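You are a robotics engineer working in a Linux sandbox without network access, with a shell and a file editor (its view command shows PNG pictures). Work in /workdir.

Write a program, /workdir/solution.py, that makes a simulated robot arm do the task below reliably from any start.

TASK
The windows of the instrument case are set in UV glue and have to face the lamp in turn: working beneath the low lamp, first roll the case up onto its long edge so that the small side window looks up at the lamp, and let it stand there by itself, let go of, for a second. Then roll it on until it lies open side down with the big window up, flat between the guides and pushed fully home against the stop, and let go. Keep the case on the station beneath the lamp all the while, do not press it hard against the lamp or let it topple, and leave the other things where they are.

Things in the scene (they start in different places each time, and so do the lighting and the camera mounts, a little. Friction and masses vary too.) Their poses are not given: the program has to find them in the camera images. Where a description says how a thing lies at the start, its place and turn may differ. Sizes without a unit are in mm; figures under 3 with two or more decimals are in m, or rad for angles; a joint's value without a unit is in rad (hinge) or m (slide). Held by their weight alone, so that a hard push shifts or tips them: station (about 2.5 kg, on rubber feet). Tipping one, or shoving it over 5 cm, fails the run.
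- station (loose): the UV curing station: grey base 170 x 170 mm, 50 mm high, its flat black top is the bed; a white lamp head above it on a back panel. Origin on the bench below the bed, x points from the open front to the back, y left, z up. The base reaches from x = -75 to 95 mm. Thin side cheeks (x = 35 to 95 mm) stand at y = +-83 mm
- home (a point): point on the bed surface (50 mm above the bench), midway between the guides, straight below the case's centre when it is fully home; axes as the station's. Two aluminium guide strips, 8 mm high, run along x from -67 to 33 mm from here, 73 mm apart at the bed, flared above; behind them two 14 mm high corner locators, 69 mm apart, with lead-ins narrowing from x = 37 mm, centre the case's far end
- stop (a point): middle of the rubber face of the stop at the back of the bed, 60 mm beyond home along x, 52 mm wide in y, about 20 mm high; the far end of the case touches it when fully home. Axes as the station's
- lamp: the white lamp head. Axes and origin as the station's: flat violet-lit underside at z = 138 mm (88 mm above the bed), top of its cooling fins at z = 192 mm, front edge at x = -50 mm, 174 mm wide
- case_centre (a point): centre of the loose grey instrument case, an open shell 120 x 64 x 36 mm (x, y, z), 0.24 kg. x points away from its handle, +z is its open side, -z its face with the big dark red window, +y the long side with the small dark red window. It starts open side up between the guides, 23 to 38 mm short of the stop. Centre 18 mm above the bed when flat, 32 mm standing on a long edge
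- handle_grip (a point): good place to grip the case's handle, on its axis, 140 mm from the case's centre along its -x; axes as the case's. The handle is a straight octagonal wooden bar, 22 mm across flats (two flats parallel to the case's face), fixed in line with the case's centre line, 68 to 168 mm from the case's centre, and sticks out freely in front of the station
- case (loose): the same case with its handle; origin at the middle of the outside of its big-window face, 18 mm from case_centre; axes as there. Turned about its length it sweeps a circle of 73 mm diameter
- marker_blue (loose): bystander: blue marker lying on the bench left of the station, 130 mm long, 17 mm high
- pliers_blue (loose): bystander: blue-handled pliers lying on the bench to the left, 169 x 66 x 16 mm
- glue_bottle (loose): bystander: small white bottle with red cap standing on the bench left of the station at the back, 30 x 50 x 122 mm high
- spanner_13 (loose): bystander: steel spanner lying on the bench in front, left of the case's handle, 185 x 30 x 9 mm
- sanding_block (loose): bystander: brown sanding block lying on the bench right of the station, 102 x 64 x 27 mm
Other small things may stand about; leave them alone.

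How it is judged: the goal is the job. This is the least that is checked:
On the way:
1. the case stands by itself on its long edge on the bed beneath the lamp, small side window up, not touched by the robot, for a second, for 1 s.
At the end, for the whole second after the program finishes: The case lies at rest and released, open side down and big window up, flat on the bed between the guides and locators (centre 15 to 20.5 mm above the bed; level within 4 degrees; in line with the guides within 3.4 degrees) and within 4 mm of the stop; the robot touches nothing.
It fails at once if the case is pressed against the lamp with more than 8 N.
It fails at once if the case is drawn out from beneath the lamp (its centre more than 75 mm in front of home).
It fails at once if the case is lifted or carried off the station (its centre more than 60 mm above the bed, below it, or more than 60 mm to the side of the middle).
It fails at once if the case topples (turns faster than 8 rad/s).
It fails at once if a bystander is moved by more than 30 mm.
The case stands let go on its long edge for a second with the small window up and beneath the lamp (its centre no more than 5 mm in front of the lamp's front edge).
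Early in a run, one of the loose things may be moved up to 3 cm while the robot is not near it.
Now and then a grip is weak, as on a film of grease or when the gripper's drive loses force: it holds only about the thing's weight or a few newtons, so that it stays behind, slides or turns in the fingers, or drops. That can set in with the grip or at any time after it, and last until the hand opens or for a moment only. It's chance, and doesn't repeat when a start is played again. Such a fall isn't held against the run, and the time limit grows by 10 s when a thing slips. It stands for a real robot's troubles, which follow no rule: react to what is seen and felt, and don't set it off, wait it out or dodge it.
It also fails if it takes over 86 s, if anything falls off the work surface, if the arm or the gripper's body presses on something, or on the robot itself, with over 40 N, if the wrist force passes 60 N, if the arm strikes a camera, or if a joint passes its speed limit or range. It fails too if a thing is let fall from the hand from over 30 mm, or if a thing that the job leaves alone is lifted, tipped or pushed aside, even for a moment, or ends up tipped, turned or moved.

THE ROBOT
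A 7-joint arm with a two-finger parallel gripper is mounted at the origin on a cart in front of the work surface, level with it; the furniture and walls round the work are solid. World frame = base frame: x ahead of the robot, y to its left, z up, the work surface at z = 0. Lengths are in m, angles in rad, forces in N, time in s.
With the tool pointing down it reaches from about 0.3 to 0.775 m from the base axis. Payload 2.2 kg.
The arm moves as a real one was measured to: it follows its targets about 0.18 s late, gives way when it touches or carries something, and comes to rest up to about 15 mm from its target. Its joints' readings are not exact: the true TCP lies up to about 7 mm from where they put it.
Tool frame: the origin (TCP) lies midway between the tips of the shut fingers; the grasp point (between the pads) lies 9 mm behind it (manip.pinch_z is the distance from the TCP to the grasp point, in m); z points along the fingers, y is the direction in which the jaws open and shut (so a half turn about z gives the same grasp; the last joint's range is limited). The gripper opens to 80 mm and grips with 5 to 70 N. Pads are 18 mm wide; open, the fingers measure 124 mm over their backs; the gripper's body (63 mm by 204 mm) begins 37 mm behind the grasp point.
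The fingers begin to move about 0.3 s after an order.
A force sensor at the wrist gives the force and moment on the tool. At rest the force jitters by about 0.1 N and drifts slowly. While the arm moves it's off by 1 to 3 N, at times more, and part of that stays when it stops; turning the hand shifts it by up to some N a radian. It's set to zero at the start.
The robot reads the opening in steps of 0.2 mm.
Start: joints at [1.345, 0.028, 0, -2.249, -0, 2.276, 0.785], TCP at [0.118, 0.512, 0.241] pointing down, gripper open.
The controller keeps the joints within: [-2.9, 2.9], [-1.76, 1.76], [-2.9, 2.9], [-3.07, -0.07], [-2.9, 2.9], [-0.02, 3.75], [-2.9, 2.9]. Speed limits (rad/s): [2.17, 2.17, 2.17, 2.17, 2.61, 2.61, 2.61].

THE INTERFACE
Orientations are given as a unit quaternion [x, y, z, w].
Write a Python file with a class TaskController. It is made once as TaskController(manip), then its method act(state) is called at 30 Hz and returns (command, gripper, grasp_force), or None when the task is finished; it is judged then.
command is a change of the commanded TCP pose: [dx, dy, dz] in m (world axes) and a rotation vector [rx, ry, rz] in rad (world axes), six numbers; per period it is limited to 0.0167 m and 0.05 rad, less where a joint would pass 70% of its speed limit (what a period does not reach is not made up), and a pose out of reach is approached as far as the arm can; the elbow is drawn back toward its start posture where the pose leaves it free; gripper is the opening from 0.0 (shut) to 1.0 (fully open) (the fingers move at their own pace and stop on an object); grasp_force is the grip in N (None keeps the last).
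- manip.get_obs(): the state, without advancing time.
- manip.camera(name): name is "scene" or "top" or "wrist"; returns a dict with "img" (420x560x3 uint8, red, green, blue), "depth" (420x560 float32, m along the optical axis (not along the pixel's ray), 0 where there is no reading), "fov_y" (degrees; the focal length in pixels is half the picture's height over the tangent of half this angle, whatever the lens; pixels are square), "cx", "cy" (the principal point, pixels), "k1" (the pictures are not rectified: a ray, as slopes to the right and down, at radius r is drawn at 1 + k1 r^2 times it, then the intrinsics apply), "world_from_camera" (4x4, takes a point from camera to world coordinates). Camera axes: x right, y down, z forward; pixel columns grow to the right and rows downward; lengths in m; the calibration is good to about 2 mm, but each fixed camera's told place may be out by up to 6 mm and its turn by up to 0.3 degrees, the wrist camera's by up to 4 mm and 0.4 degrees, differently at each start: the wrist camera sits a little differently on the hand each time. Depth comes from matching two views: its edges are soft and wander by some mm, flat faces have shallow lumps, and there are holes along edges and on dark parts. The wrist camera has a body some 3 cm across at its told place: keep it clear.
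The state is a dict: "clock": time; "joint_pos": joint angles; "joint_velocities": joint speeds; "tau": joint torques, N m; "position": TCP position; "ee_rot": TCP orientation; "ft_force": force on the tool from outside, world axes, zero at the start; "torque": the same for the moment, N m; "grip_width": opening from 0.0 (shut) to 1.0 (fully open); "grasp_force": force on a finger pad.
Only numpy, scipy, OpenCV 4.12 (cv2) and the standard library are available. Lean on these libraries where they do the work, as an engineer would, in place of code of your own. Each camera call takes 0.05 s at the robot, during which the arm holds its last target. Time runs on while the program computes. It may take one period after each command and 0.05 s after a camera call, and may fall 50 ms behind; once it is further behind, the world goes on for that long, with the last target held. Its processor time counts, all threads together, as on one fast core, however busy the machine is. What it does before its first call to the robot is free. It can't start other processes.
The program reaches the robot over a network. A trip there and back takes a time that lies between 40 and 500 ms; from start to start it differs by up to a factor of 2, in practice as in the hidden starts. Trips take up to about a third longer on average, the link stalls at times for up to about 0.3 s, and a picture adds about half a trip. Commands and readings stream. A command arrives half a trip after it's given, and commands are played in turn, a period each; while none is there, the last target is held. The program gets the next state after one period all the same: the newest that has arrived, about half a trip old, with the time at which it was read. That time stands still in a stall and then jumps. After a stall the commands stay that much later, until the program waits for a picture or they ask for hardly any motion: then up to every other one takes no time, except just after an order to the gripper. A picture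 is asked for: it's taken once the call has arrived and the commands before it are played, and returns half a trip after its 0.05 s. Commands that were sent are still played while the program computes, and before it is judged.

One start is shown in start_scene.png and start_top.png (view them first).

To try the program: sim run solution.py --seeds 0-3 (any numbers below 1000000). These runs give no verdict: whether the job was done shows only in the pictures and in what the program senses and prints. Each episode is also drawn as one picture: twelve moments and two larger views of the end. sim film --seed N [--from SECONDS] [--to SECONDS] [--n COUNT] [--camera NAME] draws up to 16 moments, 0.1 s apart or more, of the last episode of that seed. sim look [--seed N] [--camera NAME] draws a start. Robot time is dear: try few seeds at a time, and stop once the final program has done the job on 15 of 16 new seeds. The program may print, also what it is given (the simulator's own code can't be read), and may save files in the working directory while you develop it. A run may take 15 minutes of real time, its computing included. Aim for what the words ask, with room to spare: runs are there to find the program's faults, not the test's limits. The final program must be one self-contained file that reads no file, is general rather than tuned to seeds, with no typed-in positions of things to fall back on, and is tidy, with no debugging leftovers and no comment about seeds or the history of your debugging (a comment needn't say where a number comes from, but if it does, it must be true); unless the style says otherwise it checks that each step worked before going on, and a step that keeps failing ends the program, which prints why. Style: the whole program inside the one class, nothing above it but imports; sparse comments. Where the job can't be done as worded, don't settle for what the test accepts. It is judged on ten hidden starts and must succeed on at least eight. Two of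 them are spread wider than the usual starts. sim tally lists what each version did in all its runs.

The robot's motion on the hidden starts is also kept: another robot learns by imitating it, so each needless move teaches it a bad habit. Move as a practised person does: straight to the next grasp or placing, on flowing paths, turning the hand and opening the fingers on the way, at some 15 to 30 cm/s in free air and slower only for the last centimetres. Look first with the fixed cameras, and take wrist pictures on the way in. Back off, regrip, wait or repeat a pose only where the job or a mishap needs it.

View /workdir/start_scene.png

View /workdir/start_top.png

```bash
cd /workdir; ls -la; sim --help; sim run --help; sim look --help; sim film --help; nproc; python3 -c "import numpy, scipy, cv2; print(numpy.__version__, scipy.__version__, cv2.__version__)"; pip list 2>/dev/null
```

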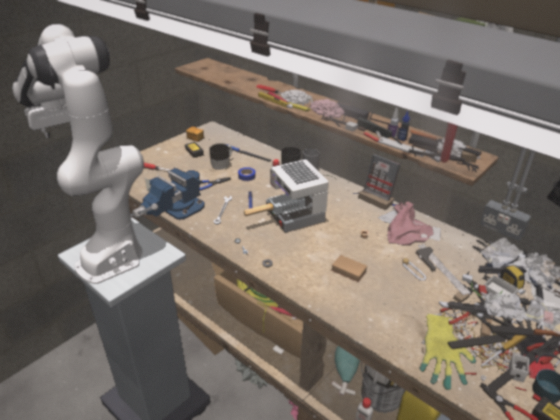

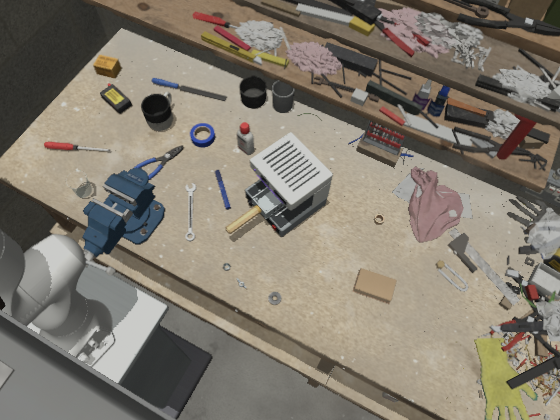

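```text
total 692
drwxr-xr-x  3 agent agent   4096 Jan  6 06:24 .
drwxr-xr-x 23 root  root    4096 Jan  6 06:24 ..
drwxr-xr-x  2 agent agent   4096 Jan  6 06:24 pics
-rw-r--r--  1 agent agent 327887 Jan  1  1970 start_scene.png
-rw-r--r--  1 agent agent 363985 Jan  1  1970 start_top.png
usage: sim [-h] {run,look,film,tally} ...

positional arguments:
  {run,look,film,tally}

options:
  -h, --help            show this help message and exit
usage: sim run [-h] [--seeds SEEDS] [--film] program

positional arguments:
  program

options:
  -h, --help     show this help message and exit
  --seeds SEEDS
  --film
usage: sim look [-h] [--seed SEED] [--camera CAMERA]

options:
  -h, --help       show this help message and exit
  --seed SEED
  --camera CAMERA
usage: sim film [-h] [--seed SEED] [--from START] [--to STOP] [--n N]
                [--camera CAMERA]

options:
  -h, --help       show this help message and exit
  --seed SEED
  --from START
  --to STOP
  --n N
  --camera CAMERA
4
2.3.5 1.16.1 4.12.0
```

```bash
cd /workdir; for s in 0 1 2 3; do sim look --seed $s --camera top; done; sim look --seed 0 --camera wrist; sim look --seed 0; ls -la pics; sim tally; which python3; python3 -c "import matplotlib"
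```

```text
picture: /workdir/pics/look_1.png
picture: /workdir/pics/look_2.png
picture: /workdir/pics/look_3.png
picture: /workdir/pics/look_4.png
picture: /workdir/pics/look_5.png
picture: /workdir/pics/look_6.png
total 2036
drwxr-xr-x 2 agent agent   4096 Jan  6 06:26 .
drwxr-xr-x 3 agent agent   4096 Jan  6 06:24 ..
-rw-r--r-- 1 agent agent 359576 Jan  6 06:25 look_1.png
-rw-r--r-- 1 agent agent 359640 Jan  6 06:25 look_2.png
-rw-r--r-- 1 agent agent 364274 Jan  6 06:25 look_3.png
-rw-r--r-- 1 agent agent 365411 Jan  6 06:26 look_4.png
-rw-r--r-- 1 agent agent 304026 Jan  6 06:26 look_5.png
-rw-r--r-- 1 agent agent 314763 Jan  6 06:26 look_6.png
no runs yet
/bin/python3
Traceback (most recent call last):
  File "<string>", line 1, in <module>
    import matplotlib
ModuleNotFoundError: No module named 'matplotlib'
```

```bash
cd /workdir; python3 -c "
import cv2,numpy as np
a=[cv2.imread(f'pics/look_{i}.png') for i in range(1,7)]
cv2.imwrite('m.png',np.vstack([np.hstack(a[:3]),np.hstack(a[3:])]))"
```

View /workdir/m.png

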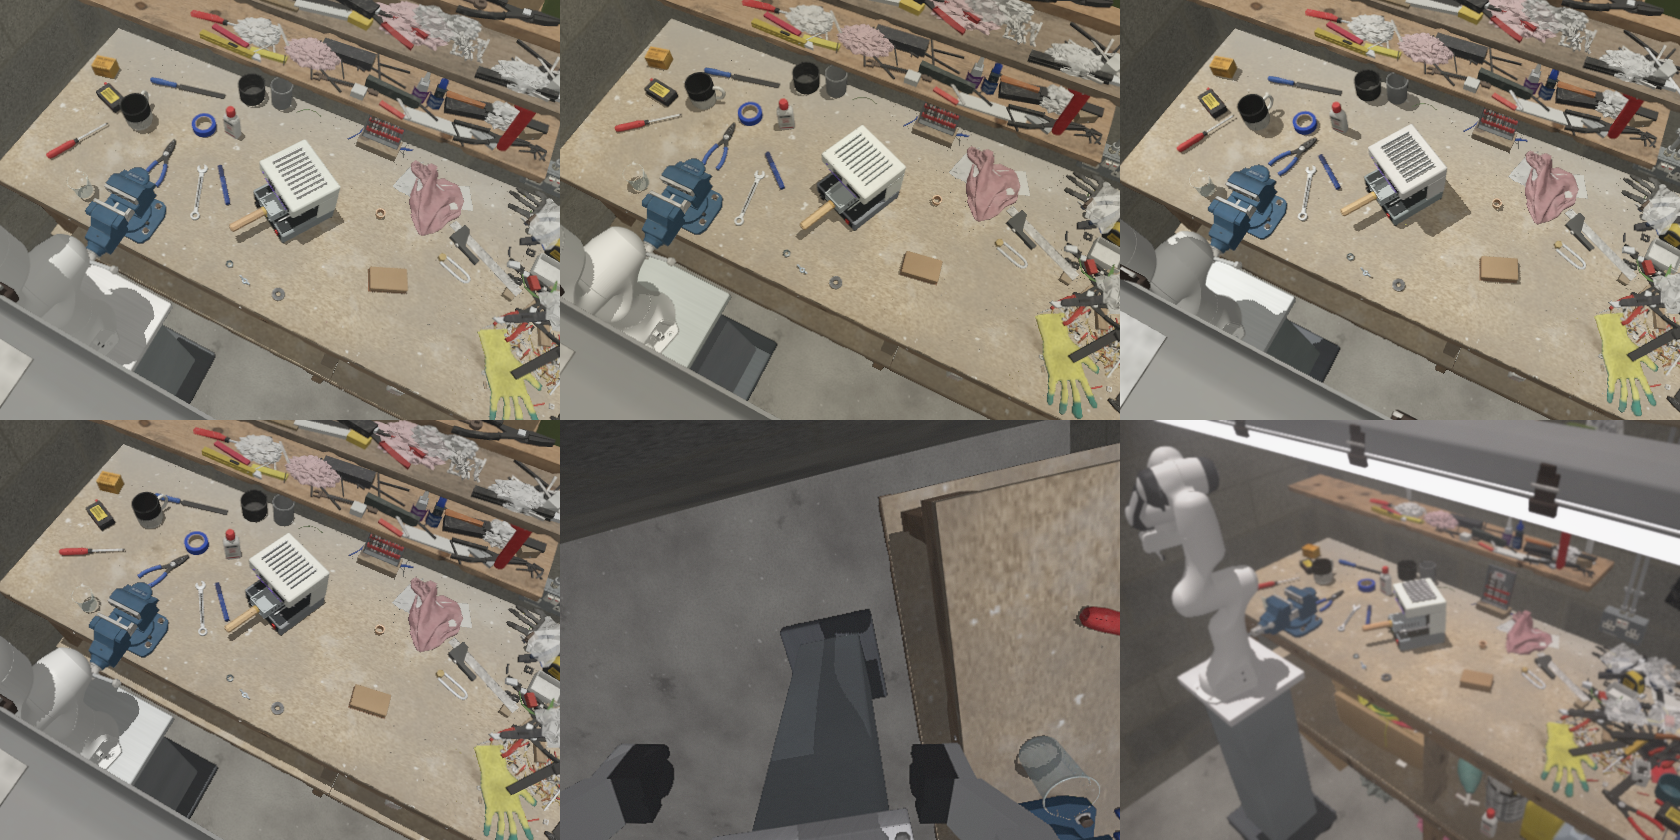

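```bash
cd /workdir; mkdir -p d; cat > probe.py <<'E'
import numpy as np, pickle, time
class TaskController:
    def __init__(s, manip):
        s.m=manip
        print([a for a in dir(manip) if not a.startswith('_')], manip.pinch_z)
    def act(s, st):
        print(st)
        d={n:s.m.camera(n) for n in ('top','scene','wrist')}
        d['st']=st
        print(s.m.get_obs()['clock'])
        for n in ('top','scene','wrist'):
            print(n,{k:v for k,v in d[n].items() if k not in('img','depth')})
        pickle.dump(d,open(f'/workdir/d/p{int(time.time()*1000)}.pkl','wb'))
        return None
E
time sim run probe.py --seeds 0-3; ls d pics
```

```text
seed 0: ran (2.19 s)
  peaks (forces smoothed over 0.04 s; joint_speed as a share of its limit): {'wrist_N': 0.04, 'joint_speed': 0.0}
  printed:
    ['MotionError', 'camera', 'get_obs', 'pinch_z'] 0.0088
    {'clock': 0.0, 'joint_pos': array([ 1.34489486e+00,  2.66394758e-02,  8.46871083e-05, -2.24794369e+00,
            1.75883479e-08,  2.27616401e+00,  7.85409371e-01]), 'joint_velocities': array([-1.80484808e-03, -1.28788399e-04, -1.40953977e-03,  2.81788009e-04,
            1.02810772e-03,  2.28268003e-03,  5.29896790e-05]), 'tau': array([-1.82115551e-02, -2.89038611e+01,  3.99447333e-02,  2.06918711e+01,
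            4.75006294e-01,  2.21221432e+00,  2.20201392e-01]), 'position': array([0.11763398, 0.51204268, 0.24203753]), 'ee_rot': array([ 7.82276742e-01,  6.22930553e-01,  6.17617260e-04, -4.93274303e-04]), 'ft_force': array([0., 0., 0.]), 'torque': array([-0.00156379, -0.00101152, -0.00235219]), 'grasp_force': 0.0, 'grip_width': 1.0002484472049689}
    0.8083
    top {'fov_y': 47.377875568209014, 'cx': 274.8320290172088, 'cy': 206.47133387495845, 'k1': -0.04514442282855428, 'world_from_camera': array([[ 0.44988311, -0.79916329,  0.39867684, -0.02033461],
           [-0.8930847 , -0.40367547,  0.19860976, -0.55270828],
           [ 0.00221443, -0.44540337, -0.89532728,  1.24778776],
           [ 0.        ,  0.        ,  0.        ,  1.        ]])}
    scene {'fov_y': 46.39345742541532, 'cx': 281.3128567658675, 'cy': 208.43996130062132, 'k1': -0.055375313337489684, 'world_from_camera': array([[ 0.64653312, -0.46171457,  0.60730106, -0.58139394],
           [-0.7623968 , -0.36254316,  0.5360164 , -1.25366463],
           [-0.02731373, -0.80955674, -0.58640587,  1.0902663 ],
           [ 0.        ,  0.        ,  0.        ,  1.        ]])}
    wrist {'fov_y': 62.89562968105236, 'cx': 275.35133320891094, 'cy': 211.21828317506584, 'k1': -0.03756779967724772, 'world_from_camera': array([[ 9.74603381e-01, -2.08501721e-01, -8.17024042e-02,
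             1.51096949e-01],
           [-2.23937566e-01, -9.08179977e-01, -3.53639781e-01,
             5.85239477e-01],
           [-4.65984445e-04,  3.62954764e-01, -9.31806644e-01,
             3.34267757e-01],
           [ 0.00000000e+00,  0.00000000e+00,  0.00000000e+00,
             1.00000000e+00]])}
seed 1: ran (2.02 s)
  peaks (forces smoothed over 0.04 s; joint_speed as a share of its limit): {'wrist_N': 0.04, 'joint_speed': 0.0}
  printed:
    ['MotionError', 'camera', 'get_obs', 'pinch_z'] 0.0088
    {'clock': 0.0, 'joint_pos': array([ 1.34490080e+00,  2.66449136e-02,  7.64122982e-05, -2.24794959e+00,
            1.69373266e-06,  2.27617970e+00,  7.85397643e-01]), 'joint_velocities': array([-0.0015323 ,  0.00056338,  0.00214633,  0.00189415,  0.00126206,
            0.00086796,  0.00058695]), 'tau': array([-1.52307465e-02, -2.88816810e+01,  5.06074903e-02,  2.07182739e+01,
            4.94763998e-01,  2.22073301e+00,  2.19854112e-01]), 'position': array([0.11763514, 0.51204298, 0.24203349]), 'ee_rot': array([ 7.82274155e-01,  6.22933800e-01,  6.18993143e-04, -4.95038438e-04]), 'ft_force': array([0., 0., 0.]), 'torque': array([ 0.00232116, -0.00531071,  0.00157123]), 'grasp_force': 0.0, 'grip_width': 1.0002484472049689}
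    0.6583
    top {'fov_y': 47.377875568209014, 'cx': 274.8320290172088, 'cy': 206.47133387495845, 'k1': -0.04514442282855428, 'world_from_camera': array([[ 0.43887481, -0.81563366,  0.37700218, -0.02055838],
           [-0.89846931, -0.39278194,  0.19615106, -0.56339888],
           [-0.01190776, -0.42481065, -0.90520391,  1.24330401],
           [ 0.        ,  0.        ,  0.        ,  1.        ]])}
    scene {'fov_y': 46.39345742541532, 'cx': 281.3128567658675, 'cy': 208.43996130062132, 'k1': -0.055375313337489684, 'world_from_camera': array([[ 0.65650286, -0.44119749,  0.61184048, -0.56522284],
           [-0.75431586, -0.38031978,  0.53513031, -1.23527979],
           [-0.00340311, -0.81283556, -0.58248329,  1.09293545],
           [ 0.        ,  0.        ,  0.        ,  1.        ]])}
    wrist {'fov_y': 62.89562968105236, 'cx': 275.35133320891094, 'cy': 211.21828317506584, 'k1': -0.03756779967724772, 'world_from_camera': array([[ 9.74603342e-01, -2.08501825e-01, -8.17026027e-02,
             1.51096379e-01],
           [-2.23937735e-01, -9.08179851e-01, -3.53639998e-01,
             5.85239841e-01],
           [-4.66072380e-04,  3.62955020e-01, -9.31806544e-01,
             3.34269475e-01],
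           [ 0.00000000e+00,  0.00000000e+00,  0.00000000e+00,
             1.00000000e+00]])}
seed 2: ran (1.98 s)
  peaks (forces smoothed over 0.04 s; joint_speed as a share of its limit): {'wrist_N': 0.04, 'joint_speed': 0.0}
  printed:
    ['MotionError', 'camera', 'get_obs', 'pinch_z'] 0.0088
    {'clock': 0.0, 'joint_pos': array([ 1.34490878e+00,  2.66451167e-02,  8.02284932e-05, -2.24794424e+00,
           -4.76178639e-06,  2.27618447e+00,  7.85401597e-01]), 'joint_velocities': array([ 1.22076761e-03,  1.30700450e-03,  1.25094700e-03, -1.07696988e-03,
            1.03198341e-03, -8.30274080e-05,  1.08284493e-05]), 'tau': array([-1.86116916e-02, -2.89020398e+01,  1.74576568e-02,  2.06916291e+01,
            4.81082755e-01,  2.21371965e+00,  1.96210165e-01]), 'position': array([0.11763049, 0.51204732, 0.24203613]), 'ee_rot': array([ 7.82270405e-01,  6.22938502e-01,  6.24365635e-04, -4.96246051e-04]), 'ft_force': array([0., 0., 0.]), 'torque': array([ 0.00058458,  0.00304978, -0.00166102]), 'grasp_force': 0.0, 'grip_width': 1.0002484472049689}
    0.625
    top {'fov_y': 47.377875568209014, 'cx': 274.8320290172088, 'cy': 206.47133387495845, 'k1': -0.04514442282855428, 'world_from_camera': array([[ 0.43198331, -0.81309219,  0.39021982, -0.03428646],
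           [-0.90177982, -0.38291078,  0.20043078, -0.57092344],
           [-0.01354932, -0.43847511, -0.89864119,  1.27217298],
           [ 0.        ,  0.        ,  0.        ,  1.        ]])}
    scene {'fov_y': 46.39345742541532, 'cx': 281.3128567658675, 'cy': 208.43996130062132, 'k1': -0.055375313337489684, 'world_from_camera': array([[ 0.6599032 , -0.43991851,  0.60909726, -0.5860589 ],
           [-0.75134691, -0.38892316,  0.53311969, -1.2539646 ],
           [ 0.00236281, -0.80945073, -0.58718305,  1.09885847],
           [ 0.        ,  0.        ,  0.        ,  1.        ]])}
    wrist {'fov_y': 62.89562968105236, 'cx': 275.35133320891094, 'cy': 211.21828317506584, 'k1': -0.03756779967724772, 'world_from_camera': array([[ 9.74603354e-01, -2.08501802e-01, -8.17025088e-02,
             1.51097058e-01],
           [-2.23937680e-01, -9.08179883e-01, -3.53639952e-01,
             5.85237321e-01],
           [-4.66007464e-04,  3.62954954e-01, -9.31806570e-01,
             3.34272821e-01],
           [ 0.00000000e+00,  0.00000000e+00,  0.00000000e+00,
             1.00000000e+00]])}
seed 3: ran (2.1 s)
  peaks (forces smoothed over 0.04 s; joint_speed as a share of its limit): {'wrist_N': 0.04, 'joint_speed': 0.0}
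  printed:
    ['MotionError', 'camera', 'get_obs', 'pinch_z'] 0.0088
    {'clock': 0.0, 'joint_pos': array([ 1.34490303e+00,  2.66440490e-02,  7.43021364e-05, -2.24794492e+00,
            9.67961072e-06,  2.27617658e+00,  7.85403468e-01]), 'joint_velocities': array([ 0.0002479 ,  0.00167484, -0.00023379, -0.00064302,  0.00012902,
           -0.00168078, -0.00023222]), 'tau': array([ 3.90683709e-03, -2.88925681e+01,  2.90376148e-02,  2.06713731e+01,
            4.80506114e-01,  2.22659350e+00,  2.24483183e-01]), 'position': array([0.11763451, 0.51204445, 0.2420357 ]), 'ee_rot': array([ 7.82277541e-01,  6.22929545e-01,  6.18059372e-04, -4.98150752e-04]), 'ft_force': array([0., 0., 0.]), 'torque': array([-0.00154483, -0.0021476 , -0.00328405]), 'grasp_force': 0.0, 'grip_width': 1.0002484472049689}
    0.725
    top {'fov_y': 47.377875568209014, 'cx': 274.8320290172088, 'cy': 206.47133387495845, 'k1': -0.04514442282855428, 'world_from_camera': array([[ 0.46649783, -0.79845936,  0.38058169, -0.01903615],
           [-0.88451547, -0.41940854,  0.20427642, -0.57134957],
           [-0.00348721, -0.4319249 , -0.90190283,  1.26708989],
           [ 0.        ,  0.        ,  0.        ,  1.        ]])}
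    scene {'fov_y': 46.39345742541532, 'cx': 281.3128567658675, 'cy': 208.43996130062132, 'k1': -0.055375313337489684, 'world_from_camera': array([[ 0.67818427, -0.41728937,  0.60492617, -0.57650592],
           [-0.7345485 , -0.41007035,  0.54063001, -1.24228847],
           [ 0.02246313, -0.81099438, -0.58462255,  1.10312247],
           [ 0.        ,  0.        ,  0.        ,  1.        ]])}
    wrist {'fov_y': 62.89562968105236, 'cx': 275.35133320891094, 'cy': 211.21828317506584, 'k1': -0.03756779967724772, 'world_from_camera': array([[ 9.74603367e-01, -2.08501690e-01, -8.17026420e-02,
             1.51096990e-01],
           [-2.23937624e-01, -9.08179888e-01, -3.53639975e-01,
             5.85238743e-01],
           [-4.66163681e-04,  3.62955006e-01, -9.31806550e-01,
             3.34268786e-01],
           [ 0.00000000e+00,  0.00000000e+00,  0.00000000e+00,
             1.00000000e+00]])}
4 run
d:
p1799216807666.pkl
p1799216808136.pkl
p1799216808591.pkl
p1799216810583.pkl

pics:
look_1.png
look_2.png
look_3.png
look_4.png
look_5.png
look_6.png

real	0m25.002s
user	0m0.082s
sys	0m0.008s
```

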